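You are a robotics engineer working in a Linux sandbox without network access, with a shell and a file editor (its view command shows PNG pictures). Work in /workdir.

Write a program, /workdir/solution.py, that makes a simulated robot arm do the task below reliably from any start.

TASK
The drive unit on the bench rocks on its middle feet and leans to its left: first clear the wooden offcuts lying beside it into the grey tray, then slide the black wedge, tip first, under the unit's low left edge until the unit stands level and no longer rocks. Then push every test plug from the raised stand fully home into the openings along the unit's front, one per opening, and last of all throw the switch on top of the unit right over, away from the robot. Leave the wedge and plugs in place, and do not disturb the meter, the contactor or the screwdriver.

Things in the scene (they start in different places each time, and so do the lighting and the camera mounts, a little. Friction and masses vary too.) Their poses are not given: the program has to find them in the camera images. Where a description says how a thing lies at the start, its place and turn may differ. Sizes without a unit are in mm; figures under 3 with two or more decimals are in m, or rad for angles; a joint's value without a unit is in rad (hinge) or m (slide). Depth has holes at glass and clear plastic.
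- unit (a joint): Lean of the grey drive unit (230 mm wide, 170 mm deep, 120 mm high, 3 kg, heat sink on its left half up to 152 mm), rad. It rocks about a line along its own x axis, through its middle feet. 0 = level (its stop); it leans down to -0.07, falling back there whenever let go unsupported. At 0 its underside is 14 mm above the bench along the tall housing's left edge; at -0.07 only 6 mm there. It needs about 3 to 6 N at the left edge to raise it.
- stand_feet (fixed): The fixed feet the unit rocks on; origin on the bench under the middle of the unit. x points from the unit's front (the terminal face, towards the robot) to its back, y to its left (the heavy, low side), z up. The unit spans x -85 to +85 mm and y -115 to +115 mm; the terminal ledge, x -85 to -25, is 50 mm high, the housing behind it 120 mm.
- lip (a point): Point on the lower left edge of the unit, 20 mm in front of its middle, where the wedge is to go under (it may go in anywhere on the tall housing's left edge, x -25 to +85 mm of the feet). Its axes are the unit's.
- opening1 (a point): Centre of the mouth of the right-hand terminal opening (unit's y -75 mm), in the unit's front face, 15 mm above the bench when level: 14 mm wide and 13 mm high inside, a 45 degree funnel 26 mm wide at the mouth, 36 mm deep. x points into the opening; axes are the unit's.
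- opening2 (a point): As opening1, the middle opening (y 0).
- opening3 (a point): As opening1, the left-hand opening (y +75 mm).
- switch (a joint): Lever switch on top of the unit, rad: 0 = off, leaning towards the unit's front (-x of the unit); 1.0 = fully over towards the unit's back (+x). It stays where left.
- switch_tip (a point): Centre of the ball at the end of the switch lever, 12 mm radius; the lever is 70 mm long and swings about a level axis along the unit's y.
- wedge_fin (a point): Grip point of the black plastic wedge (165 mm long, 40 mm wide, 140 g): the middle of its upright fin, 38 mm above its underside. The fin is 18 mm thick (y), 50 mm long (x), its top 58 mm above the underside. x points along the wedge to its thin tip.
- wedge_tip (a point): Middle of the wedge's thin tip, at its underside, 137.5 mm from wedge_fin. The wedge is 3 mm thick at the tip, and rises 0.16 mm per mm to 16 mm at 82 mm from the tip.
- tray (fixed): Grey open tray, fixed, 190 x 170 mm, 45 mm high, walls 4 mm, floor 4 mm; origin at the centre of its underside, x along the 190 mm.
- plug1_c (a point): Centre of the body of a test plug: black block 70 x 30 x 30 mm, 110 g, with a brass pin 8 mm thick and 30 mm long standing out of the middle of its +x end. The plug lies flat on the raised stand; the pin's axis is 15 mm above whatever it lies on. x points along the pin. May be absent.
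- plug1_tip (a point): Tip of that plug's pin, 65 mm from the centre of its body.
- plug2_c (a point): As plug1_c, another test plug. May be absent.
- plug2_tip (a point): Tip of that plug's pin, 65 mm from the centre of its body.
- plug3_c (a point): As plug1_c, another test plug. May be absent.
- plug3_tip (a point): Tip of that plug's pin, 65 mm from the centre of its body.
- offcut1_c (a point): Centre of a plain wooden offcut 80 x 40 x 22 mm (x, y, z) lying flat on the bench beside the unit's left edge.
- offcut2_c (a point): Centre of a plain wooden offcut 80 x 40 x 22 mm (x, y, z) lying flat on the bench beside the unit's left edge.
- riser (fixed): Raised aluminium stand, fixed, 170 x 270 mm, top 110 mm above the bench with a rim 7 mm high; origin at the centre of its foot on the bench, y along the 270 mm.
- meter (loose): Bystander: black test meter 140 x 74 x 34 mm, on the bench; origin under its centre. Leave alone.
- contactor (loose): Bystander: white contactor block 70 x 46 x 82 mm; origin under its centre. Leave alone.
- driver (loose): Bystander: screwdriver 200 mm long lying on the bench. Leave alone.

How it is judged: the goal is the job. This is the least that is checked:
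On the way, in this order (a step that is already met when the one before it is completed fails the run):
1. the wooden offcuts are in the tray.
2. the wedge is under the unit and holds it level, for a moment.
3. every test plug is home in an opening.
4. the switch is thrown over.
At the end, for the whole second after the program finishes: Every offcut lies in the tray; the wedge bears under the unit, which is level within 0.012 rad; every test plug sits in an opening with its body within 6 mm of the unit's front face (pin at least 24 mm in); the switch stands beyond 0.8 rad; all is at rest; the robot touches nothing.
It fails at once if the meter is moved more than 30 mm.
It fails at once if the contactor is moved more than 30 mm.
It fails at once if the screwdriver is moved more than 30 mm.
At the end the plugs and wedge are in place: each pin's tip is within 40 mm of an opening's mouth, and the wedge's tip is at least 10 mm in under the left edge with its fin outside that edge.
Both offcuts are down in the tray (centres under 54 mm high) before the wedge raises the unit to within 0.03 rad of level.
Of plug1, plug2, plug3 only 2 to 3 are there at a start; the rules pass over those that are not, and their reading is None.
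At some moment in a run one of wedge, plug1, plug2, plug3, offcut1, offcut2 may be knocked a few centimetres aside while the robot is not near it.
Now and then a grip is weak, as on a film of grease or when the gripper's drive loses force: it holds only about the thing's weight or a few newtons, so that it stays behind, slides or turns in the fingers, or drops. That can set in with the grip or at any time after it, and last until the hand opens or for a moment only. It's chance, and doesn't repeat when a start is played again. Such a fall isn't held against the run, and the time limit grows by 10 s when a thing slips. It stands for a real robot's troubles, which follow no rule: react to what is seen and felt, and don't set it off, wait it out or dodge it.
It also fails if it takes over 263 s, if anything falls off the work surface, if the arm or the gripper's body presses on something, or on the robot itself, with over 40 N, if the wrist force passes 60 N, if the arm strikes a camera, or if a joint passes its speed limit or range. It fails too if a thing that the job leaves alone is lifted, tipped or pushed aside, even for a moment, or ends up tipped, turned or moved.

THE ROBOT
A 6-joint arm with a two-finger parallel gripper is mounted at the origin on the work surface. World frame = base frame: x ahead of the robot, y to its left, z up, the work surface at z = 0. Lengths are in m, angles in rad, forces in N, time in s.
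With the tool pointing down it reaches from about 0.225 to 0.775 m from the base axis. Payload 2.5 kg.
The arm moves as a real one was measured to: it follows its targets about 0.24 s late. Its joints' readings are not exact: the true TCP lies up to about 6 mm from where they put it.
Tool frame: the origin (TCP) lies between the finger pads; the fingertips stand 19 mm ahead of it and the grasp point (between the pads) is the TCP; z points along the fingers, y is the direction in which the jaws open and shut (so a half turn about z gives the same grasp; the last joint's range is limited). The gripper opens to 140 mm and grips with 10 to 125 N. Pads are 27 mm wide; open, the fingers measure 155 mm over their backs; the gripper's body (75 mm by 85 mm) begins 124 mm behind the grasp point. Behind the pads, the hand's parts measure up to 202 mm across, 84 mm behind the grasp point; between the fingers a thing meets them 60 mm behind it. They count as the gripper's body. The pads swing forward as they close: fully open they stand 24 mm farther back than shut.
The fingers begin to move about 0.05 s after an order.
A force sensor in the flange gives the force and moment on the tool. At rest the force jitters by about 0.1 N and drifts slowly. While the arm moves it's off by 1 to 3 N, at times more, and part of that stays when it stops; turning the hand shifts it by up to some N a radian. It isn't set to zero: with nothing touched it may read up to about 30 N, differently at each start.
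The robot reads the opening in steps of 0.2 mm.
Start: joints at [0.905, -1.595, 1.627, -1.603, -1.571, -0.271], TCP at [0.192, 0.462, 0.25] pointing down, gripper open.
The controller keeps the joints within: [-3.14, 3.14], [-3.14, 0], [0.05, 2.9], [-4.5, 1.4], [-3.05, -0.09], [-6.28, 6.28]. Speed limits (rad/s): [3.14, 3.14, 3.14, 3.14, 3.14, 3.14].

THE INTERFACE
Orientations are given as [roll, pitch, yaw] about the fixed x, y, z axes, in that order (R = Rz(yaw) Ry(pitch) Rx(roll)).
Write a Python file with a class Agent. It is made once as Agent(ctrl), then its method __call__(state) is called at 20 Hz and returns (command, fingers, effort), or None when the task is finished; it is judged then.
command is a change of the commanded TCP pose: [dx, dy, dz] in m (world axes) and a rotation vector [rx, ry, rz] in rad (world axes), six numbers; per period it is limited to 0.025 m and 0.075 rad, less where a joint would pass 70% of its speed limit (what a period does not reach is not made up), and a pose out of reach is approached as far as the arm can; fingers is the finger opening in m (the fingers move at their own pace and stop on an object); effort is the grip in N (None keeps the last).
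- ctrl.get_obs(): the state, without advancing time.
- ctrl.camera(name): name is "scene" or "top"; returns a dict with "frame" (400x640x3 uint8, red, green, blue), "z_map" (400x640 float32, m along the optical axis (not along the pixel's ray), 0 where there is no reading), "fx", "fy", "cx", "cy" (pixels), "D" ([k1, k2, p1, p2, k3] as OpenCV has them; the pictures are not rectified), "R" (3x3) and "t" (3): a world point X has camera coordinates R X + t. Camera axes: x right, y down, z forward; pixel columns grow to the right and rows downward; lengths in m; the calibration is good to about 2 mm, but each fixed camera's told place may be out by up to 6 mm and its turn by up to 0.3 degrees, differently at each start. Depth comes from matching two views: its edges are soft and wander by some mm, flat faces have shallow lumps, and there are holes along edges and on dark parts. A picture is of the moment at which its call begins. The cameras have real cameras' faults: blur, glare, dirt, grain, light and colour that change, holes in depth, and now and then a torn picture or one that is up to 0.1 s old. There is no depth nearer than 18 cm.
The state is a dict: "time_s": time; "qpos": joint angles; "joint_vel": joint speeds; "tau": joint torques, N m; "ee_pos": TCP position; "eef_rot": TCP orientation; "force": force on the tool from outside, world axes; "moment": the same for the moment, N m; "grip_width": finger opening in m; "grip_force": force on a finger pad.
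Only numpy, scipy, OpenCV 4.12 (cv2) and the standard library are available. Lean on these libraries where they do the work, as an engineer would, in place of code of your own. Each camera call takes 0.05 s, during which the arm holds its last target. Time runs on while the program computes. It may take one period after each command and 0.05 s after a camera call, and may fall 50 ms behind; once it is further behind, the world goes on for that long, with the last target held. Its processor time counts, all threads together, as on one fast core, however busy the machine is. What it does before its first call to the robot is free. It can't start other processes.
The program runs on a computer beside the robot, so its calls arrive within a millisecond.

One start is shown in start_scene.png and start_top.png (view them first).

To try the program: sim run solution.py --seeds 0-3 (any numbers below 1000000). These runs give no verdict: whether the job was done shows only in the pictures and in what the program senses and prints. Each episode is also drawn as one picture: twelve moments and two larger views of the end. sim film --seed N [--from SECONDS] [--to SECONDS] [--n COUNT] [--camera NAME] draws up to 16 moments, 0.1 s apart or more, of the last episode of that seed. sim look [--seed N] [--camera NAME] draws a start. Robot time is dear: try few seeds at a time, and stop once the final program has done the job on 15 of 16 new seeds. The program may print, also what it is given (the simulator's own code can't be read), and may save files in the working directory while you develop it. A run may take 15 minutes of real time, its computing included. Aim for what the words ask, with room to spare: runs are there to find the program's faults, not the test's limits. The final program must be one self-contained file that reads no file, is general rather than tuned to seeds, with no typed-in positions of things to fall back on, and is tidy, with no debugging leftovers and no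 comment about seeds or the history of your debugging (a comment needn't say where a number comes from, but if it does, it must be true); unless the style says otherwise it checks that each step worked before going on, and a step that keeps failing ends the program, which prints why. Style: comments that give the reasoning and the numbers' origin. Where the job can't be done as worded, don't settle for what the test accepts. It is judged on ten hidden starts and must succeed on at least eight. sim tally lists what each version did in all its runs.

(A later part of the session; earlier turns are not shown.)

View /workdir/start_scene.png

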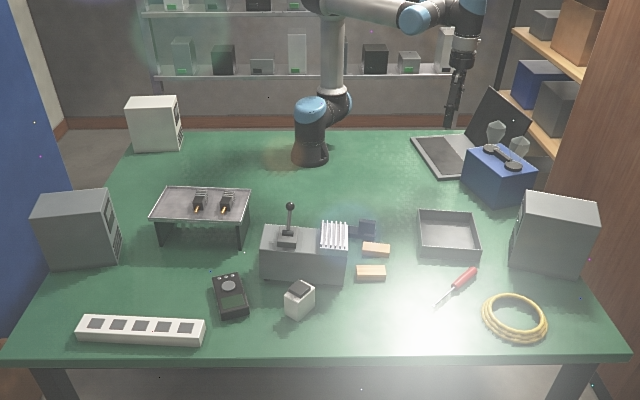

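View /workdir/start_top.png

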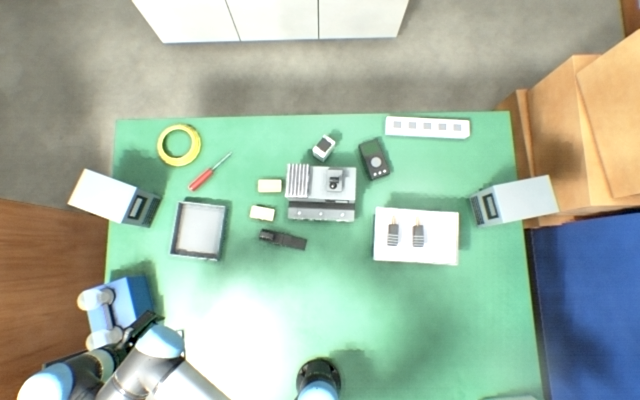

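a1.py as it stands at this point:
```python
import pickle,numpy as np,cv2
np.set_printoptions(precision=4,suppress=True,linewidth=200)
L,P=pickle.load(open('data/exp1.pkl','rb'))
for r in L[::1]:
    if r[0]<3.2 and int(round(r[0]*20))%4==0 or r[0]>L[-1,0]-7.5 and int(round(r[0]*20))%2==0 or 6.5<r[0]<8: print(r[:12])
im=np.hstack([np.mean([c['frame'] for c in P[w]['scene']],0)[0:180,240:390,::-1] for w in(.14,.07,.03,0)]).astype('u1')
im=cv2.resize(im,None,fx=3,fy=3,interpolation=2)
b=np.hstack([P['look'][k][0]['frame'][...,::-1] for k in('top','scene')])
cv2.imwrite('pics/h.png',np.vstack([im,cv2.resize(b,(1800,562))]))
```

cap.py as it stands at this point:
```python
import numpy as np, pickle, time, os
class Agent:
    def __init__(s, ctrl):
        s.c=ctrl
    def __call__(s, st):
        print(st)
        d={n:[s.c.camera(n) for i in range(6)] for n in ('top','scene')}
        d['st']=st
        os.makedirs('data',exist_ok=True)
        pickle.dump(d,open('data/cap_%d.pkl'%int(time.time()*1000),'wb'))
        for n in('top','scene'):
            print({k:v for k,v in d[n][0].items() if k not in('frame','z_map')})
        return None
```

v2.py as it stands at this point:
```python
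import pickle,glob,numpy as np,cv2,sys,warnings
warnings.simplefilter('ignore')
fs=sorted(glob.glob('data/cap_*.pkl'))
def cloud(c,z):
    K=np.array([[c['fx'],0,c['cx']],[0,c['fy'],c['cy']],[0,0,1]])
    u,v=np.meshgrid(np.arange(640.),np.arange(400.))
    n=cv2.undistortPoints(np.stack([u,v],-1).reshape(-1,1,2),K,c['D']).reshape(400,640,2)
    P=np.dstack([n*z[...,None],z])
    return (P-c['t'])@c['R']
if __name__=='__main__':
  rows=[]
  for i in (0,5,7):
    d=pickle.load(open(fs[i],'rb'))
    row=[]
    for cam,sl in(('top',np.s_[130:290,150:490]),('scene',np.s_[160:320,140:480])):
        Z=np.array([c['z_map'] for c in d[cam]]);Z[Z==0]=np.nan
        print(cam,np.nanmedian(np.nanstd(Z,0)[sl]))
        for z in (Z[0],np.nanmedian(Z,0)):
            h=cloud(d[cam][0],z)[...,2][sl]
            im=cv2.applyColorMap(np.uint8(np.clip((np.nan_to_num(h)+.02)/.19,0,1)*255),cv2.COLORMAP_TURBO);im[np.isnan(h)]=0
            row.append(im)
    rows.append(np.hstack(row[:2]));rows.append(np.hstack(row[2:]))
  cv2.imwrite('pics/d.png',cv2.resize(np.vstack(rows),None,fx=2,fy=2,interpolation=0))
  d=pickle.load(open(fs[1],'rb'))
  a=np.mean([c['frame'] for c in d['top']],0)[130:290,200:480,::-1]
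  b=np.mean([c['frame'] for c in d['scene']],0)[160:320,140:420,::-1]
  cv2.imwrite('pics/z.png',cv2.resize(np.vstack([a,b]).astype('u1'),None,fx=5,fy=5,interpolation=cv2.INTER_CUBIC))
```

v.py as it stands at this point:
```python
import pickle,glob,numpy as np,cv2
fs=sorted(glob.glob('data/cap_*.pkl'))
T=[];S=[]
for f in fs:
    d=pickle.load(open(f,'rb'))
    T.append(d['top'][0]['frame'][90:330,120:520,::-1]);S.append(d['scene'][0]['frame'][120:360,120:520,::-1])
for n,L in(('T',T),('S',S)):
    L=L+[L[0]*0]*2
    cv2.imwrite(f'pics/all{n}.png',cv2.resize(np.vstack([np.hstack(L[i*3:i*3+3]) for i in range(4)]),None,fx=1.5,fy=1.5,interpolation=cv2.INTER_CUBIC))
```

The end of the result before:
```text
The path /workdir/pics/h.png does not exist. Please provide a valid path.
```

```bash
cd /workdir; ls -la data; cat > a1.py <<'E'
import pickle,numpy as np,cv2
np.set_printoptions(precision=4,suppress=True,linewidth=200)
L=pickle.load(open('data/log.pkl','rb'))
for r in L[::1]:
    if r[0]<3.2 and int(round(r[0]*20))%4==0 or r[0]>L[-1,0]-7.5 and int(round(r[0]*20))%2==0 or 7.5<r[0]<8.8: print(r[:12])
u=pickle._Unpickler(open('data/exp1.pkl','rb'))
try:u.load()
except Exception as e: print(e)
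cs=[v for v in u.memo.values() if isinstance(v,dict) and 'frame' in v and 't' in v]
print(len(cs))
G=[cs[i:i+5] for i in range(0,len(cs),5)]
pickle.dump(G,open('data/G.pkl','wb'))
im=np.hstack([np.mean([c['frame'] for c in g],0)[0:180,240:390,::-1] for g in (G[3::2]*4)[:4]]).astype('u1')
im=cv2.resize(im,None,fx=3,fy=3,interpolation=2)
b=np.hstack([G[k][0]['frame'][...,::-1] for k in(0,1)])
cv2.imwrite('pics/h.png',np.vstack([im,cv2.resize(b,(1800,562))]))
E
python3 a1.py
```

View /workdir/pics/h.png

```text
total 275688
drwxr-xr-x 2 agent agent     4096 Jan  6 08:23 .
drwxr-xr-x 4 agent agent     4096 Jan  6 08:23 ..
-rw-r--r-- 1 agent agent 21509386 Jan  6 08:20 cap_1799223620960.pkl
-rw-r--r-- 1 agent agent 21509386 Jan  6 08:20 cap_1799223621094.pkl
-rw-r--r-- 1 agent agent 21509386 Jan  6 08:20 cap_1799223640301.pkl
-rw-r--r-- 1 agent agent 21509386 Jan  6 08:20 cap_1799223640304.pkl
-rw-r--r-- 1 agent agent 21509386 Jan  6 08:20 cap_1799223640318.pkl
-rw-r--r-- 1 agent agent 21509386 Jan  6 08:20 cap_1799223640355.pkl
-rw-r--r-- 1 agent agent 21509386 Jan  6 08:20 cap_1799223646745.pkl
-rw-r--r-- 1 agent agent 21509386 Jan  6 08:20 cap_1799223647142.pkl
-rw-r--r-- 1 agent agent 21509386 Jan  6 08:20 cap_1799223647217.pkl
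-rw-r--r-- 1 agent agent 21509386 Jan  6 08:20 cap_1799223647446.pkl
-rw-r--r-- 1 agent agent 67108864 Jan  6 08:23 exp1.pkl
-rw-r--r-- 1 agent agent    64378 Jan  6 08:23 log.pkl
[ 0.      0.1923  0.4615  0.2502  0.1923  0.4615  0.2502  0.4819 -5.1925 -2.0806  0.14    0.    ]
[ 0.2     0.1945  0.4486  0.2502  0.1925  0.4605  0.2502  0.6667 -4.6043 -2.691   0.14    0.    ]
[ 0.4     0.2004  0.4135  0.2502  0.1947  0.4479  0.2502  0.6785 -3.7352 -0.981   0.14    0.    ]
[ 0.6     0.2091  0.3619  0.2502  0.2006  0.4166  0.2506  0.3707 -3.8522 -2.6261  0.14    0.    ]
[ 0.8     0.2197  0.2991  0.2501  0.2096  0.3683  0.2511 -1.195  -5.602  -2.2362  0.14    0.    ]
[ 1.      0.2312  0.2308  0.2501  0.2208  0.3079  0.2515 -2.3052 -6.2818 -0.5686  0.14    0.    ]
[ 1.2     0.2427  0.1625  0.2501  0.233   0.2411  0.2515 -3.14   -5.7111 -2.5174  0.14    0.    ]
[ 1.4     0.2532  0.0997  0.25    0.2446  0.1738  0.2511 -3.3907 -6.1187 -2.6727  0.14    0.    ]
[ 1.6     0.2619  0.048   0.25    0.2547  0.1116  0.2506 -6.1189 -4.7928 -3.1558  0.14    0.    ]
[ 1.8     0.2678  0.0129  0.25    0.2626  0.0596  0.2502 -7.1249 -5.062  -1.353   0.14    0.    ]
[ 2.      0.27    0.      0.25    0.2676  0.0227  0.25   -6.6712 -5.6145 -1.9987  0.14    0.    ]
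[ 2.2     0.27    0.      0.25    0.2695  0.0055  0.25   -6.579  -5.4456 -2.9818  0.14    0.    ]
[ 2.4     0.27    0.      0.25    0.2699  0.0011  0.25   -7.3897 -4.3639 -2.0767  0.14    0.    ]
[ 2.6     0.27    0.      0.25    0.27    0.0002  0.25   -7.747  -4.327  -2.9711  0.14    0.    ]
[ 2.8     0.27    0.      0.25    0.27    0.      0.25   -7.8886 -4.0832 -2.7044  0.14    0.    ]
[ 3.      0.27    0.      0.25    0.27    0.      0.25   -8.4155 -4.0533 -2.4149  0.14    0.    ]
[ 7.55    0.68    0.      0.3     0.68   -0.      0.3    -8.3274 -4.9496 -2.622   0.1176  0.    ]
[ 7.6     0.68    0.      0.3     0.68   -0.      0.3    -8.2379 -4.8006 -2.4098  0.1051  0.    ]
[ 7.65    0.68    0.      0.3     0.68   -0.      0.3    -8.2564 -4.9374 -2.5312  0.0927  0.    ]
[ 7.7     0.68    0.      0.3     0.68   -0.      0.3    -8.1897 -5.1108 -2.4471  0.0802  0.    ]
[ 7.75    0.68    0.      0.3     0.68   -0.      0.3    -8.3918 -5.306  -2.0667  0.0707  0.    ]
[ 7.8     0.68    0.      0.3     0.68   -0.      0.3    -8.58   -4.947  -1.7242  0.07    0.    ]
[ 7.85    0.68    0.      0.3     0.68   -0.      0.3    -8.5018 -4.8206 -2.0758  0.07    0.    ]
[ 7.9     0.68    0.      0.3     0.68    0.      0.3    -8.4115 -4.9587 -2.1835  0.07    0.    ]
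[ 7.95    0.68    0.      0.3     0.68   -0.      0.3    -8.3845 -5.0255 -2.2516  0.07    0.    ]
[ 8.      0.68    0.      0.3     0.68   -0.      0.3    -8.3731 -4.7566 -1.8627  0.07    0.    ]
[ 8.05    0.68    0.      0.3     0.68   -0.      0.3    -8.3748 -4.653  -2.0851  0.07    0.    ]
[ 8.1     0.68    0.      0.3     0.68   -0.      0.3    -8.3741 -5.0709 -1.9375  0.07    0.    ]
[ 8.15    0.68    0.      0.3     0.68   -0.      0.3    -8.4731 -4.843  -1.9547  0.07    0.    ]
[ 8.2     0.68    0.      0.3     0.68   -0.      0.3    -8.1901 -4.7832 -2.2575  0.07    0.    ]
[ 8.25    0.68    0.      0.3     0.68   -0.      0.3    -8.3607 -5.1842 -2.2461  0.07    0.    ]
[ 8.3     0.68    0.      0.3     0.68   -0.      0.3    -8.358  -5.0577 -1.9917  0.07    0.    ]
[ 8.35    0.68    0.      0.3     0.68   -0.      0.3    -8.3609 -5.0374 -2.0897  0.07    0.    ]
[ 8.4     0.68    0.      0.3     0.68   -0.      0.3    -8.1611 -4.9294 -2.0199  0.07    0.    ]
[ 8.45    0.68    0.      0.3     0.68   -0.      0.3    -8.24   -4.7617 -2.2771  0.07    0.    ]
[ 8.5     0.68    0.      0.3     0.68   -0.      0.3    -7.9111 -4.8564 -1.9398  0.07    0.    ]
[ 8.55    0.68    0.      0.3     0.68    0.      0.3    -8.2724 -4.7603 -1.8275  0.07    0.    ]
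[ 8.6     0.68    0.      0.3     0.68   -0.      0.3    -8.53   -4.7102 -2.2163  0.07    0.    ]
[17.3     0.33    0.      0.035   0.3301 -0.0001  0.0396 -7.3242 -5.7275 -2.435   0.      0.    ]
[17.4     0.33    0.      0.035   0.3301 -0.      0.0371 -7.1173 -5.6035 -2.0369  0.      0.    ]
[17.5     0.33    0.      0.035   0.33   -0.      0.036  -6.8983 -5.2482 -2.0565  0.      0.    ]
[17.6     0.33    0.      0.035   0.33   -0.      0.0354 -6.9583 -5.1231 -1.3946  0.      0.    ]
[17.7     0.33    0.      0.035   0.33   -0.      0.0352 -7.2104 -4.7121 -2.0666  0.      0.    ]
[17.8     0.33    0.      0.035   0.33   -0.      0.0351 -7.7686 -4.549  -1.8043  0.      0.    ]
[17.9     0.33    0.      0.035   0.33   -0.      0.035  -7.249  -4.4885 -1.9469  0.      0.    ]
[18.      0.33    0.      0.035   0.33   -0.      0.035  -7.2995 -4.3714 -1.3269  0.      0.    ]
[18.1     0.33    0.      0.035   0.33   -0.      0.035  -7.0825 -4.5551 -1.5792  0.      0.    ]
[18.2     0.33    0.      0.031   0.33   -0.      0.0348 -7.1147 -4.951  -0.9476  0.      0.    ]
[18.3     0.33    0.      0.031   0.33   -0.      0.0334 -6.7993 -5.1781 -1.758   0.      0.    ]
[18.4     0.33    0.      0.031   0.33    0.      0.0322 -7.1008 -5.316  -1.6047  0.      0.    ]
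[18.5     0.33    0.      0.031   0.33    0.      0.0316 -8.0867 -5.2991 -1.3746  0.      0.    ]
[18.6     0.33    0.      0.031   0.33    0.      0.0313 -7.923  -5.1687 -1.8302  0.      0.    ]
[18.7     0.33    0.      0.031   0.33   -0.      0.0311 -7.2212 -5.0988 -1.632   0.      0.    ]
[18.8     0.33    0.      0.031   0.33   -0.      0.031  -7.2852 -5.6619 -2.0521  0.      0.    ]
[18.9     0.33    0.      0.031   0.33   -0.      0.031  -7.1706 -5.6646 -1.5471  0.      0.    ]
[19.      0.33    0.      0.031   0.33    0.      0.031  -7.1904 -5.6798 -1.9002  0.      0.    ]
[19.1     0.33    0.      0.031   0.33    0.      0.031  -7.2105 -5.3423 -1.8244  0.      0.    ]
[19.2     0.33    0.      0.0309  0.33    0.      0.031  -7.3351 -5.7462 -1.6302  0.      0.    ]
[19.3     0.33    0.      0.0306  0.33   -0.      0.031  -7.3929 -5.8084 -1.863   0.      0.    ]
[19.4     0.33    0.      0.0303  0.33   -0.      0.0308 -6.674  -5.8632 -1.9913  0.      0.    ]
[19.5     0.33    0.      0.03    0.33   -0.      0.0306 -7.364  -5.8943 -1.4638  0.      0.    ]
[19.6     0.33    0.      0.0297  0.33   -0.      0.0303 -7.1342 -5.9452 -1.5629  0.      0.    ]
[19.7     0.33    0.      0.0294  0.33   -0.      0.03   -7.6947 -6.1558 -1.5277  0.      0.    ]
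[19.8     0.33    0.      0.0291  0.33    0.      0.0298 -7.3777 -6.2737 -1.7556  0.      0.    ]
[19.9     0.33    0.      0.0288  0.33   -0.      0.0295 -7.5934 -5.9834 -2.4067  0.      0.    ]
[20.      0.33    0.      0.0285  0.33    0.      0.0292 -7.4059 -5.5994 -2.1494  0.      0.    ]
[20.1     0.33    0.      0.0282  0.33    0.      0.0289 -7.6765 -5.7936 -2.6406  0.      0.    ]
[20.2     0.33    0.      0.0279  0.33    0.      0.0286 -7.6197 -5.4156 -1.4674  0.      0.    ]
[20.3     0.33    0.      0.0276  0.33    0.      0.0283 -7.7553 -5.7092 -2.7372  0.      0.    ]
[20.4     0.33    0.      0.0273  0.33   -0.      0.028  -7.6458 -5.6961 -2.5047  0.      0.    ]
[20.5     0.33    0.      0.027   0.33    0.      0.0277 -7.2269 -5.5785 -2.3537  0.      0.    ]
[20.6     0.33    0.      0.0267  0.33    0.      0.0274 -7.4225 -5.6356 -1.8792  0.      0.    ]
[20.7     0.33    0.      0.0264  0.33   -0.      0.0271 -7.1187 -6.0733 -1.1293  0.      0.    ]
[20.8     0.33    0.      0.0261  0.33   -0.      0.0268 -7.2984 -6.5216 -1.3778  0.      0.    ]
[20.9     0.33    0.      0.0258  0.33   -0.      0.0265 -7.2601 -6.7442 -1.9385  0.      0.    ]
[21.      0.33    0.      0.0255  0.33   -0.      0.0262 -7.2206 -5.8535 -1.5066  0.      0.    ]
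[21.1     0.33    0.      0.0251  0.33    0.      0.0259 -7.1756 -6.3097 -1.643   0.      0.    ]
[21.2     0.33    0.      0.0248  0.33    0.      0.0256 -6.543  -5.8591 -2.0089  0.      0.    ]
[21.3     0.33    0.      0.0245  0.33    0.      0.0253 -7.0685 -5.5489 -1.755   0.      0.    ]
[21.4     0.33    0.      0.0242  0.33   -0.      0.025  -7.0685 -5.4428 -1.7099  0.      0.    ]
[21.5     0.33    0.      0.0239  0.33   -0.      0.0247 -7.7234 -5.401  -1.1295  0.      0.    ]
[21.6     0.33    0.      0.0236  0.33   -0.      0.0244 -7.1031 -5.5857 -1.5528  0.      0.    ]
[21.7     0.33    0.      0.0233  0.33    0.      0.0241 -7.4227 -5.631  -1.2594  0.      0.    ]
[21.8     0.33    0.      0.023   0.33    0.      0.0238 -6.9667 -5.1602 -1.1923  0.      0.    ]
[21.9     0.33    0.      0.0227  0.33    0.      0.0235 -7.1497 -4.9583 -1.0792  0.      0.    ]
[22.      0.33    0.      0.0224  0.33    0.      0.0232 -7.4597 -5.5097 -1.6497  0.      0.    ]
[22.1     0.33    0.      0.0221  0.33    0.      0.0229 -7.2312 -5.1032 -1.5529  0.      0.    ]
[22.2     0.33    0.      0.0218  0.33    0.      0.0226 -7.4097 -5.6427 -1.3804  0.      0.    ]
[22.3     0.33    0.      0.0215  0.33   -0.      0.0223 -7.1646 -5.3208 -1.3111  0.      0.    ]
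[22.4     0.33    0.      0.0212  0.33   -0.      0.022  -7.5968 -5.0043 -1.3679  0.      0.    ]
[22.5     0.33    0.      0.0209  0.33    0.      0.0217 -7.5675 -5.2332 -1.1961  0.      0.    ]
[22.6     0.33    0.      0.0206  0.33    0.      0.0214 -7.7083 -4.629  -0.9809  0.      0.    ]
[22.7     0.33    0.      0.0203  0.33    0.      0.0211 -7.593  -5.1731 -1.3295  0.      0.    ]
[ 22.8      0.33     0.       0.0202   0.33    -0.       0.0209 -12.9477  -2.9709  12.0355   0.       6.6948]
[ 22.9      0.33     0.       0.0202   0.3301  -0.0001   0.0209 -17.1112  -1.4608  22.6168   0.      11.8631]
[ 23.       0.33     0.       0.0202   0.3301  -0.0001   0.0208 -19.9375  -0.8356  27.793    0.      14.4709]
[ 23.1      0.33     0.       0.0202   0.3301  -0.0001   0.0208 -20.9736  -0.3019  30.3698   0.      15.6994]
[ 23.2      0.33     0.       0.0202   0.3301  -0.0001   0.0208 -21.4429   0.1467  31.5189   0.      16.2528]
[ 23.3      0.33     0.       0.0202   0.3301  -0.0001   0.0208 -21.6148   0.2898  31.7394   0.      16.5066]
[ 23.4      0.33     0.       0.0202   0.3301  -0.0001   0.0208 -21.5432  -0.046   32.0145   0.      16.6202]
[ 23.5      0.33     0.       0.0202   0.3301  -0.0001   0.0208 -22.1924   0.2886  32.3478   0.      16.6584]
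[ 23.6      0.33     0.       0.0202   0.3301  -0.0001   0.0208 -21.7296   0.0594  32.3493   0.      16.6781]
[ 23.7      0.33     0.       0.0202   0.3301  -0.0001   0.0208 -21.8702   0.3021  32.1086   0.      16.693 ]
[ 23.8      0.33     0.       0.0208   0.3301  -0.0001   0.0208 -21.8158   0.2468  32.386    0.      16.6952]
[ 23.9      0.33     0.       0.025    0.33    -0.0001   0.0209 -15.3564  -2.1335  15.9204   0.       8.5805]
[24.      0.33    0.      0.0327  0.33    0.      0.0219 -7.1126 -4.0431 -2.1149  0.      0.    ]
[24.1     0.33    0.      0.0427  0.3299  0.      0.0257 -8.3512 -6.0403 -2.4738  0.      0.    ]
[24.2     0.33    0.      0.0541  0.33   -0.      0.0321 -7.2127 -5.3471 -2.7464  0.      0.    ]
[24.3     0.33    0.      0.0661  0.3301 -0.0001  0.0408 -7.0395 -5.8007 -2.7301  0.      0.    ]
[24.4     0.33    0.      0.0775  0.3303 -0.0001  0.051  -7.1601 -5.2093 -3.4695  0.      0.    ]
[24.5     0.33    0.      0.0875  0.3304 -0.0002  0.062  -5.9669 -4.9339 -2.7988  0.      0.    ]
[24.6     0.33    0.      0.0952  0.3304 -0.0002  0.0729 -7.5475 -5.5158 -2.7706  0.      0.    ]
[24.7     0.33    0.      0.0994  0.3304 -0.0002  0.0826 -7.37   -4.1594 -2.3379  0.      0.    ]

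37
```

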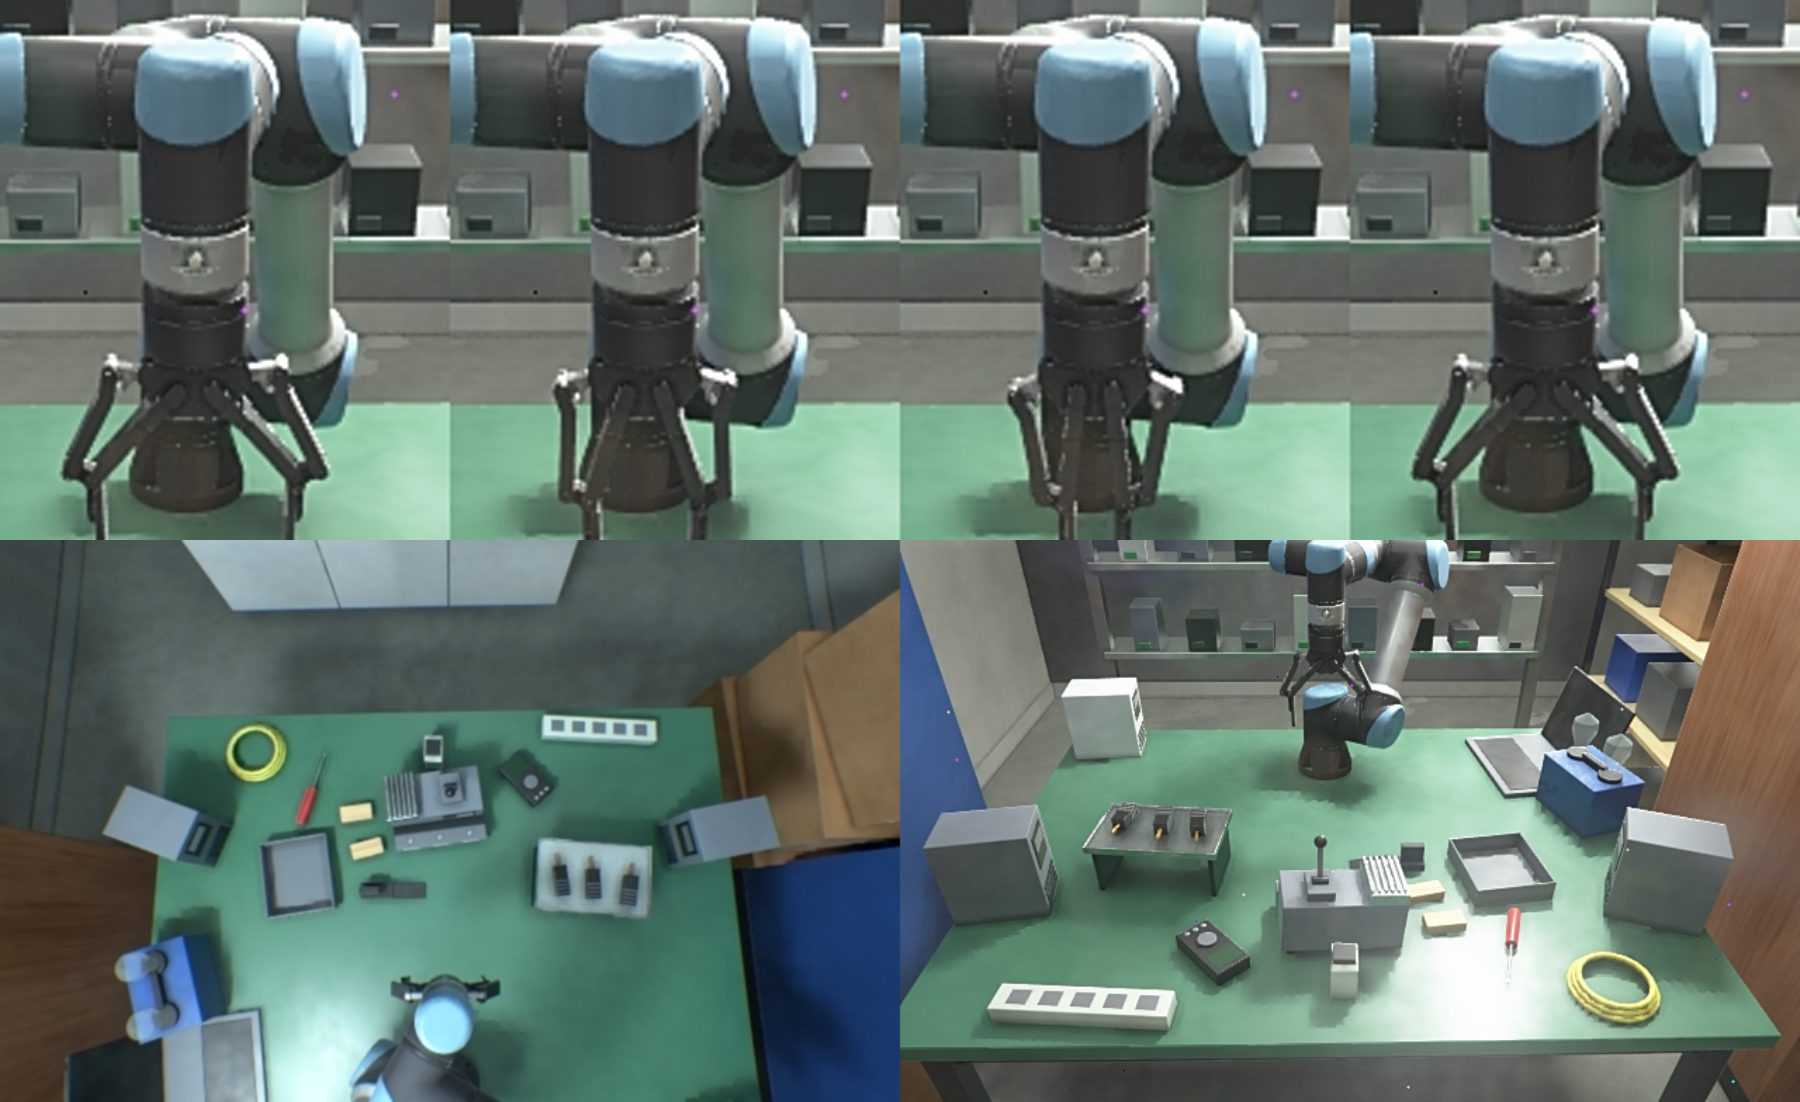

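```bash
cd /workdir; rm data/exp1.pkl; sed -i '/print/d; /for n in(/d' cap.py; sed -i 's/range(6)/range(5)/' cap.py; sim run cap.py --seeds 10-33 | tail -2
cat > v3.py <<'E'
from v2 import *
np.set_printoptions(precision=4,suppress=True,linewidth=200)
out=[]
for i,f in enumerate(fs):
    d=pickle.load(open(f,'rb'));r=[]
    for cam in('top','scene'):
        Z=np.array([c['z_map'] for c in d[cam]]);Z[Z==0]=np.nan
        P=cloud(d[cam][0],np.nanmedian(Z,0))
        m=(P[...,0]>.1)&(P[...,0]<.9)&(abs(P[...,1])<.55)&(abs(P[...,2])<.025)
        Q=P[m];A=np.c_[Q[:,0]-.5,Q[:,1],np.ones(len(Q))];k=np.ones(len(Q),bool)
        for t in(.01,.006,.004,.004): c=np.linalg.lstsq(A[k],Q[k,2])[0];e=Q[:,2]-A@c;k=abs(e)<t
        h=P[...,2]-(P[...,0]-.5)*c[0]-P[...,1]*c[1]-c[2]
        s=(P[...,1]<-.25)&(P[...,1]>-.5)&(abs(h-.11)<.008)&(P[...,0]>.3)
        r+=[*c,e[k].std(),np.median(h[s])]
        if cam=='top':
            im=cv2.applyColorMap(np.uint8(np.clip((np.nan_to_num(h)+.01)/.17,0,1)*255),cv2.COLORMAP_TURBO);im[np.isnan(h)]=0
            out.append(im[120:300,150:490])
    print(i,np.array(r))
out=out[10:34]
cv2.imwrite('pics/d.png',cv2.resize(np.vstack([np.hstack(out[i*4:i*4+4]) for i in range(6)]),None,fx=1.4,fy=1.4))
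E
python3 v3.py
```

View /workdir/pics/d.png

```text
  peaks (forces smoothed over 0.04 s; joint_speed as a share of its limit): {'wrist_N': 0.02, 'joint_speed': 0.0}
24 run
0 [-0.0004  0.0016  0.0006  0.0016  0.1098 -0.0042  0.0031  0.0062  0.0017  0.1105]
1 [-0.0015  0.0051 -0.0025  0.0016  0.1101  0.0005  0.0033 -0.0008  0.0018  0.1103]
2 [-0.0013  0.0007 -0.0066  0.0017  0.1104 -0.002   0.0012  0.0059  0.0017  0.1106]
3 [ 0.0029  0.0008  0.0009  0.0017  0.1104  0.0003  0.0051 -0.0065  0.0018  0.1103]
4 [ 0.0001 -0.0034  0.0061  0.0017  0.1094  0.0009 -0.0017 -0.0037  0.0017  0.1098]
5 [-0.0001  0.0007 -0.0045  0.0017  0.1101 -0.0023 -0.0017  0.0021  0.0018  0.1098]
6 [-0.0001  0.0004  0.0023  0.0017  0.1098  0.0015 -0.0037 -0.0055  0.0018  0.1111]
7 [ 0.0009 -0.0038  0.0055  0.0017  0.1098  0.0023  0.0006 -0.0003  0.0018  0.1106]
8 [ 0.0035 -0.0005  0.0054  0.0016  0.1094 -0.0035  0.0017  0.0021  0.0017  0.1106]
9 [ 0.0011 -0.0003 -0.0047  0.0017  0.1104  0.0007  0.0049 -0.0024  0.0018  0.1097]
10 [ 0.0022  0.0038 -0.0015  0.0018  0.1097  0.0032 -0.0022 -0.0085  0.0018  0.1103]
11 [-0.0011  0.0044 -0.0008  0.0018  0.1097  0.0034  0.0022 -0.0036  0.0018  0.1103]
12 [-0.003   0.      0.0027  0.0018  0.1102 -0.0031  0.0002  0.0014  0.0018  0.1105]
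13 [ 0.0037  0.0007  0.0013  0.0018  0.1102  0.0027 -0.0001 -0.0015  0.0018  0.1102]
14 [-0.0023  0.0025  0.0019  0.0017  0.1098  0.0004  0.0041 -0.0041  0.0017  0.1105]
15 [-0.0004 -0.0007 -0.0016  0.0018  0.1104  0.0001  0.0054  0.001   0.0018  0.11  ]
16 [-0.0027  0.0023 -0.001   0.0017  0.1093  0.0006 -0.0001 -0.0013  0.0018  0.1098]
17 [ 0.001  -0.0026  0.0033  0.0018  0.1094 -0.0004  0.0042 -0.003   0.0018  0.1099]
18 [ 0.0006  0.0034 -0.0064  0.0018  0.1102  0.0017  0.0029 -0.0052  0.0018  0.1101]
19 [ 0.0008  0.0024 -0.0013  0.0018  0.1095 -0.0034  0.0004  0.0046  0.0017  0.1103]
20 [-0.002  -0.0041  0.0034  0.0018  0.1102  0.0022 -0.0013  0.0014  0.0018  0.1098]
21 [0.0034 0.0043 0.0088 0.0017 0.11   0.0025 0.0032 0.0022 0.0018 0.1107]
22 [ 0.0014  0.0014  0.0061  0.0017  0.1096 -0.0035  0.002   0.0017  0.0018  0.1097]
23 [ 0.0005  0.0002 -0.0016  0.0018  0.1101 -0.0001  0.0014  0.0012  0.0017  0.1091]
24 [-0.0017  0.0025  0.0022  0.0017  0.1096 -0.0005 -0.0022 -0.0029  0.0018  0.1106]
25 [-0.0034 -0.0006 -0.0051  0.0018  0.1097 -0.0007 -0.0002 -0.0033  0.0018  0.1103]
26 [ 0.0002 -0.0047  0.0016  0.0018  0.1101  0.0029  0.0022 -0.0059  0.0018  0.1116]
27 [-0.0017  0.0032 -0.0027  0.0018  0.1104 -0.0016  0.0027 -0.0028  0.0018  0.1102]
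28 [ 0.0001  0.0016  0.0045  0.0018  0.1097 -0.0009  0.0019  0.0018  0.0017  0.1107]
29 [-0.0024  0.0006 -0.009   0.0017  0.1107  0.0014  0.0005 -0.0014  0.0018  0.111 ]
30 [-0.0004  0.0006 -0.0057  0.0017  0.11   -0.0011 -0.0022 -0.0009  0.0018  0.1112]
31 [-0.0024  0.0039 -0.0001  0.0017  0.1098 -0.0033 -0.0026  0.0041  0.0018  0.1109]
32 [ 0.0038  0.0026 -0.0013  0.0018  0.1102 -0.0005  0.0011  0.0057  0.0018  0.1105]
33 [-0.0011 -0.0002  0.0032  0.0017  0.1103 -0.0002  0.0016  0.0028  0.0018  0.1106]
```

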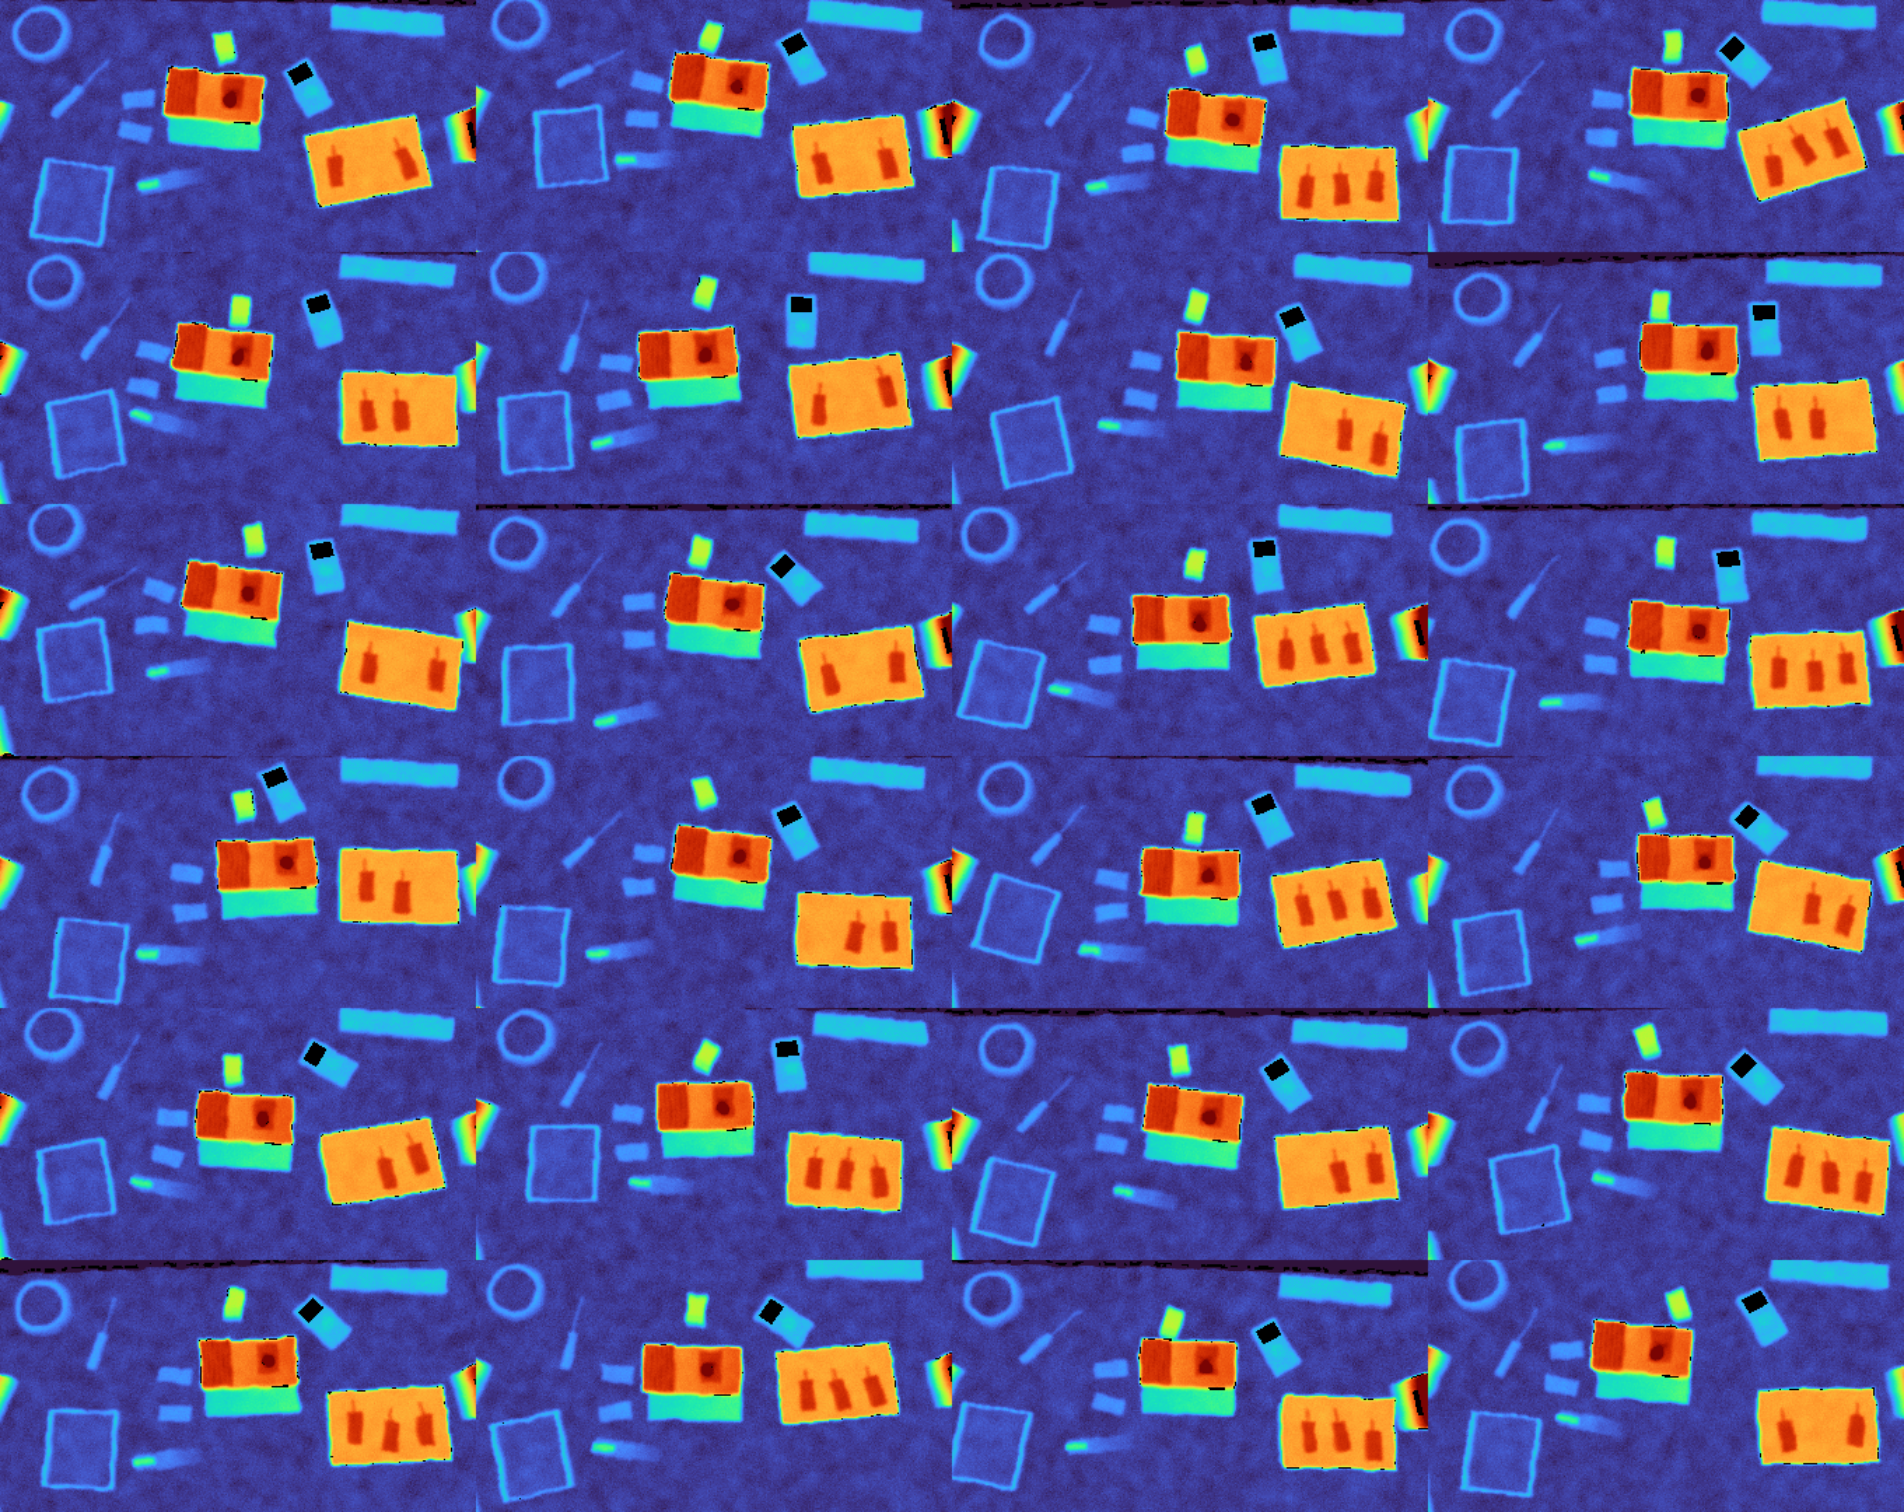

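```bash
cd /workdir; cat > p1.py <<'E'
"""Level the drive unit with the wedge, plug it up and throw its switch.

Every step is look - act - look again: the top camera's depth is matched against box
models of the things, one move is made, and the next look decides whether it worked.
Slips, drops and knocks therefore need no special plan: the thing is simply found again.
Lengths are in m, angles in rad, forces in N.
"""
from dataclasses import dataclass, replace

import cv2
import numpy as np
from scipy.optimize import least_squares
from scipy.spatial.transform import Rotation
from scipy.special import expit

cv2.setNumThreads(1)


def boxes(*rows):
    """A shape: upright boxes (x from, x to, y from, y to, top), given in mm."""
    return np.array(rows, float) / 1000


# Sizes are the task's, except those of the heat sink's base, the switch's base and the
# screwdriver's handle and shaft, which were read off the depth pictures.
UNIT = boxes((-85, 85, -115, 115, 50), (-25, 85, -115, 115, 120), (-25, 85, 40, 115, 148))
STAND = boxes((-85, 85, -135, 135, 110))
TRAY = boxes((-95, -91, -85, 85, 45), (91, 95, -85, 85, 45),
             (-95, 95, -85, -81, 45), (-95, 95, 81, 85, 45))
DRIVER = boxes((-100, 0, -12, 12, 22), (0, 100, -3, 3, 14))
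OFFCUT = boxes((-40, 40, -20, 20, 22))
OFFCUT_ON_EDGE = boxes((-40, 40, -11, 11, 40))
PLUG = boxes((-35, 35, -15, 15, 30), (35, 65, -4, 4, 19))
WEDGE = boxes((-25, 25, -9, 9, 58), (-27.5, 69, -20, 20, 16),     # the ramp as three steps
              (69, 103, -20, 20, 11), (103, 137.5, -20, 20, 6))

UNIT_FRONT, UNIT_LEFT = -0.085, 0.115
OPENINGS = (0.075, 0.0, -0.075)
START_LEAN = -0.07
STAND_TOP, TRAY_FLOOR = 0.110, 0.004
PLUG_HALF, PLUG_TIP = 0.035, 0.065
WEDGE_TIP = 0.1375
LEVEL_DEPTH = (0.014 - 0.003) / 0.16      # how far in the wedge is 14 mm thick

# Plan-view height map: covers what the arm can reach in front of its base.
CELL = 0.004
MAP_ORIGIN, MAP_SIZE = np.array([0.16, -0.68]), (180, 340)
CELLS = MAP_ORIGIN + CELL * np.moveaxis(np.indices(MAP_SIZE), 0, -1)


class Failure(Exception):
    """The job cannot be carried on; the message says why."""


def unit_vector(yaw):
    return np.array([np.cos(yaw), np.sin(yaw)])


def wrap(angle, period=2 * np.pi):
    return (angle + period / 2) % period - period / 2


@dataclass(eq=False)
class Thing:
    """A shape at a place; z is the height of what it lies on."""
    shape: np.ndarray
    xy: np.ndarray
    yaw: float
    z: float = 0.0
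    lean: float = 0.0

    @property
    def axes(self):
        return np.array([unit_vector(self.yaw), unit_vector(self.yaw + np.pi / 2)])

    def local(self, xy):
        return (xy - self.xy) @ self.axes.T

    def world(self, x, y=0.0):
        return self.xy + np.array([x, y]) @ self.axes

    def box_gaps(self, xy):
        """Plan distance of points from each box (last axis); negative inside."""
        p, s = self.local(xy), self.shape
        x, y = p[..., :1], p[..., 1:]
        return np.maximum(np.maximum(s[:, 0] - x, x - s[:, 1]), np.maximum(s[:, 2] - y, y - s[:, 3]))

    def gap(self, xy):
        return self.box_gaps(xy).min(-1)

    def heights(self, xy):
        return ((self.box_gaps(xy) <= 0) * self.shape[:, 4]).max(-1)


# ---------------------------------------------------------------------------- seeing

class Camera:
    """A fixed depth camera whose told pose is corrected so that the bench is z = 0."""

    def __init__(self, ctrl, name):
        self.ctrl, self.name = ctrl, name
        shot = ctrl.camera(name)
        rows, cols = shot["z_map"].shape
        matrix = np.array([[shot["fx"], 0, shot["cx"]], [0, shot["fy"], shot["cy"]], [0, 0, 1]])
        pixels = np.dstack(np.meshgrid(np.arange(cols), np.arange(rows))).astype(float)
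        flat = cv2.undistortPoints(pixels.reshape(-1, 1, 2), matrix, np.asarray(shot["D"]))
        self.rays = np.dstack([flat.reshape(rows, cols, 2), np.ones((rows, cols))]) @ shot["R"]
        self.centre = -shot["R"].T @ shot["t"]
        self.level(self.points(3))

    def level(self, points):
        """The bench's plane gives away the mount's error in tilt and height."""
        x, y, z = np.moveaxis(points, -1, 0)
        p = points[(x > 0.1) & (x < 0.9) & (abs(y) < 0.55) & (abs(z) < 0.025)][::3]
        design = np.c_[p[:, :2] - self.centre[:2], np.ones(len(p))]
        keep = np.ones(len(p), bool)
        for band in (0.010, 0.006, 0.004, 0.004):
            plane = np.linalg.lstsq(design[keep], p[keep, 2], rcond=None)[0]
            keep = abs(design @ plane - p[:, 2]) < band
        self.rays = self.rays @ Rotation.from_rotvec([-plane[1], plane[0], 0]).as_matrix().T
        self.centre[2] -= plane[2]

    def points(self, frames):
        """World point of each pixel (NaN in holes); the median drops grain and torn frames."""
        depth = np.sort([self.ctrl.camera(self.name)["z_map"] for _ in range(frames)], axis=0)
        valid = (depth > 0).sum(0)
        middle = [np.minimum(frames - valid + k // 2, frames - 1) for k in (valid - 1, valid)]
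        depth = np.take_along_axis(depth, np.array(middle), 0).mean(0)
        return self.centre + self.rays * np.where(valid > 0, depth, np.nan)[..., None]


def cell_of(xy):
    index = np.rint((xy - MAP_ORIGIN) / CELL).astype(int)
    return tuple(np.clip(index, 0, np.array(MAP_SIZE) - 1).T)


def grow(image, cells):
    return cv2.dilate(image, cv2.getStructuringElement(cv2.MORPH_ELLIPSE, (2 * cells + 1,) * 2))


class View:
    """One look from the top camera, with the parked arm cut out."""

    def __init__(self, camera):
        self.eye = camera.centre
        points = camera.points(5)
        # The parked hand is above 0.22 and nearer than 0.36, where nothing else is.
        arm = grow(np.uint8((points[..., 2] > 0.22) & (points[..., 0] < 0.36)), 4) > 0
        inside = (points[..., :2] > CELLS[0, 0]) & (points[..., :2] < CELLS[-1, -1])
        self.points = points[inside.all(-1) & ~arm]
        height = np.full(MAP_SIZE, -1.0, np.float32)
        np.maximum.at(height, cell_of(self.points[:, :2]), self.points[:, 2])
        self.height = np.maximum(np.where(height < -0.5, grow(height, 1), height), 0)

    def refine(self, thing, usable=None, fit_lean=False):
        """Fit a thing's pose to the depth pixels around it, seen along their own rays."""
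        top = thing.shape[:, 4].max()
        span = abs(thing.shape[:, :4]).max() * 1.5 + 0.02
        p = self.points[(abs(self.points[:, :2] - thing.xy) < span).all(1)]
        p = p[(thing.gap(p[:, :2]) < 0.014) & (p[:, 2] < thing.z + top + 0.015)]
        if usable is not None:
            p = p[usable[cell_of(p[:, :2])]]
        if len(p) < 30:
            return thing, np.inf
        slope = (p[:, :2] - self.eye[:2]) / (p[:, 2:] - self.eye[2])
        levels = np.unique(np.r_[0, thing.shape[:, 4], np.arange(0, top - 0.005, max(0.012, top / 5))])
        mids, steps = (levels[1:] + levels[:-1])[::-1] / 2, np.diff(levels)[::-1]
        cuts = self.eye[:2] + slope * (thing.z + mids - self.eye[2])[:, None, None]
        present = (thing.shape[:, 4] > mids[:, None])[:, None, :]

        def posed(v):
            return replace(thing, xy=thing.xy + v[:2], yaw=thing.yaw + v[2],
                           lean=thing.lean + (v[4] if fit_lean else 0))

        def misfit(v):
            t = posed(v)
            gaps = t.box_gaps(cuts + t.lean * mids[:, None, None] * t.axes[1])
            # Depth edges are soft: a logistic edge of 2 mm mimics them.
            cover = np.maximum.accumulate(expit(-np.where(present, gaps, 1).min(-1) / 0.002))
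            tilt = t.lean * t.local(p[:, :2])[:, 1] * cover[-1]
            return thing.z + v[3] + steps @ cover + tilt - p[:, 2]

        count = 5 if fit_lean else 4
        fit = least_squares(misfit, np.zeros(count), loss="soft_l1", f_scale=0.004, max_nfev=15,
                            x_scale=[1, 1, 15, 1, 8][:count], xtol=1e-3, ftol=1e-4)
        return posed(fit.x), float(np.mean(abs(fit.fun)))


def search(height, known, shape, yaws, allowed=None, count=1):
    """Slide a shape over a height map. Returns up to count (misfit, Thing), best first.

    The misfit is the squared error over the shape and a rim around it, as a share of the
    shape's own squared height: 0 is a perfect match, 1 is bare bench.
    """
    top = shape[:, 4].max()
    weight = known.astype(np.float32)
    # Square roots keep a thing's low parts from being outweighed by its tall ones.
    image = np.sqrt(np.clip(height - 0.003, 0, 1.5 * top)).astype(np.float32) * weight
    half = int(np.hypot(abs(shape[:, :2]).max(), abs(shape[:, 2:4]).max()) / CELL) + 4
    patch = CELL * (np.moveaxis(np.indices((2 * half + 1,) * 2), 0, -1) - half)
    best, best_yaw = np.full(MAP_SIZE, np.inf), np.zeros(MAP_SIZE)

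    def slide(over, kernel):
        return cv2.filter2D(over, -1, kernel.astype(np.float32), borderType=cv2.BORDER_CONSTANT)

    for yaw in yaws:
        thing = Thing(shape, np.zeros(2), yaw)
        model = np.sqrt(np.maximum(cv2.GaussianBlur(thing.heights(patch), (0, 0), 0.9) - 0.003, 0))
        error = (slide(image ** 2, thing.gap(patch) < 0.010) - 2 * slide(image, model)
                 + slide(0.7 * weight + 0.3, model ** 2)) / (model ** 2).sum()
        best_yaw[error < best] = yaw
        best = np.minimum(best, error)
    if allowed is not None:
        best[~allowed] = np.inf
    found = []
    for _ in range(count):
        cell = np.unravel_index(best.argmin(), MAP_SIZE)
        thing = Thing(shape, CELLS[cell], best_yaw[cell])
        found.append((best[cell], thing))
        best[thing.gap(CELLS) < 0.012] = np.inf
    return found


def turns(first, last, step):
    return np.radians(np.arange(first, last, step))
E
cat > t1.py <<'E'
from p1 import *
import pickle,glob,time
np.set_printoptions(precision=4,suppress=True,linewidth=200)
fs=sorted(glob.glob('data/cap_*.pkl'))
class C:
    def __init__(s,f): s.d=pickle.load(open(f,'rb')); s.i=0
    def camera(s,n): s.i+=1; return s.d[n][s.i%len(s.d[n])]
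def ortho(v,t,ex,ey):
    from scipy.interpolate import griddata
    p=v.points;l=t.local(p[:,:2]);m=(abs(l[:,0])<ex+.01)&(abs(l[:,1])<ey+.01)
    g=np.mgrid[ex:-ex:-.001,ey:-ey:-.001]
    return griddata(l[m],p[m,2]-t.lean*l[m,1],(g[0],g[1]))
if __name__=='__main__':
  U=[];D=[];W=[];P=[]
  for i,f in enumerate(fs):
    c=C(f);cam=Camera(c,'top');t0=time.process_time();v=View(cam);t1=time.process_time()
    k=np.ones(MAP_SIZE,bool)
    (e,u),=search(v.height,k,UNIT,turns(-40,41,5));u,r=v.refine(replace(u,lean=-.07),fit_lean=True)
    (e2,s),=search(v.height,k,STAND,turns(-90,90,6));s,r2=v.refine(s)
    (e3,t),=search(v.height,k,TRAY,turns(-90,90,4));t,r3=v.refine(t)
    (e4,w),=search(v.height,k,WEDGE,turns(0,360,10));w,r4=v.refine(w)
    (e5,d),=search(v.height,k,DRIVER,turns(0,360,10));d,r5=v.refine(d)
    (e6,p),=search(v.height-.11,k,PLUG,turns(0,360,15),s.gap(CELLS)<0);p,r6=v.refine(replace(p,z=.11))
    print(i,np.array([e,e2,e3,e4,e5,e6]).round(2),(np.array([r,r2,r3,r4,r5,r6])*1e3).round(1),u.xy,'%.3f %.3f'%(u.yaw,u.lean),d.xy,'%.2f %.2f %.2f'%(d.yaw,wrap(w.yaw),wrap(p.yaw)),'%.2f %.2f'%(t1-t0,time.process_time()-t1))
    q=v.points;q=q[(u.gap(q[:,:2])<0)&(q[:,2]>.17)];q=q[q[:,2]>q[:,2].max()-.012];print('     ball',len(q),u.local(q[:,:2].mean(0)),q[:,2].max(),q[:,2].mean())
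    U.append(ortho(v,u,.11,.14));D.append(ortho(v,d,.12,.03));W.append(ortho(v,w,.15,.035));P.append(ortho(v,p,.08,.03)-.11)
  U,D,W,P=[np.nanmedian(a,0) for a in(U,D,W,P)]
  print('U x',(U[::5,70]*1e3).round());print('U y',(U[50,::5]*1e3).round());print('U sw',(U[::5,180]*1e3).round())
  print('D',(D[::5,30]*1e3).round(),(D[170,::3]*1e3).round());print('W',(W[::5,35]*1e3).round(),(W[150,::3]*1e3).round());print('P',(P[::3,30]*1e3).round(),(P[80,::2]*1e3).round())
E
OMP_NUM_THREADS=1 python3 t1.py
```

```text
0 [0.05 0.05 0.21 0.04 0.03 0.16] [4.8 4.7 1.2 1.8 1.2 1.7] [ 0.5716 -0.0453] -0.114 -0.071 [ 0.813  -1.2259] -5.31 -1.60 0.11 0.04 1.92
     ball 18 [ 0.0133 -0.0273] 0.2237817176389172 0.21909170068295347
Traceback (most recent call last):
  File "/workdir/t1.py", line 26, in <module>
    U.append(ortho(v,u,.11,.14));D.append(ortho(v,d,.12,.03));W.append(ortho(v,w,.15,.035));P.append(ortho(v,p,.08,.03)-.11)
                                          ~~~~~^^^^^^^^^^^^^
  File "/workdir/t1.py", line 12, in ortho
    return griddata(l[m],p[m,2]-t.lean*l[m,1],(g[0],g[1]))
  File "scipy/interpolate/_interpnd.pyx", line 302, in scipy.interpolate._interpnd.LinearNDInterpolator.__init__
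  File "scipy/interpolate/_interpnd.pyx", line 93, in scipy.interpolate._interpnd.NDInterpolatorBase.__init__
  File "scipy/interpolate/_interpnd.pyx", line 306, in scipy.interpolate._interpnd.LinearNDInterpolator._calculate_triangulation
  File "scipy/spatial/_qhull.pyx", line 1889, in scipy.spatial._qhull.Delaunay.__init__
  File "scipy/spatial/_qhull.pyx", line 280, in scipy.spatial._qhull._Qhull.__init__
ValueError: No points given
```

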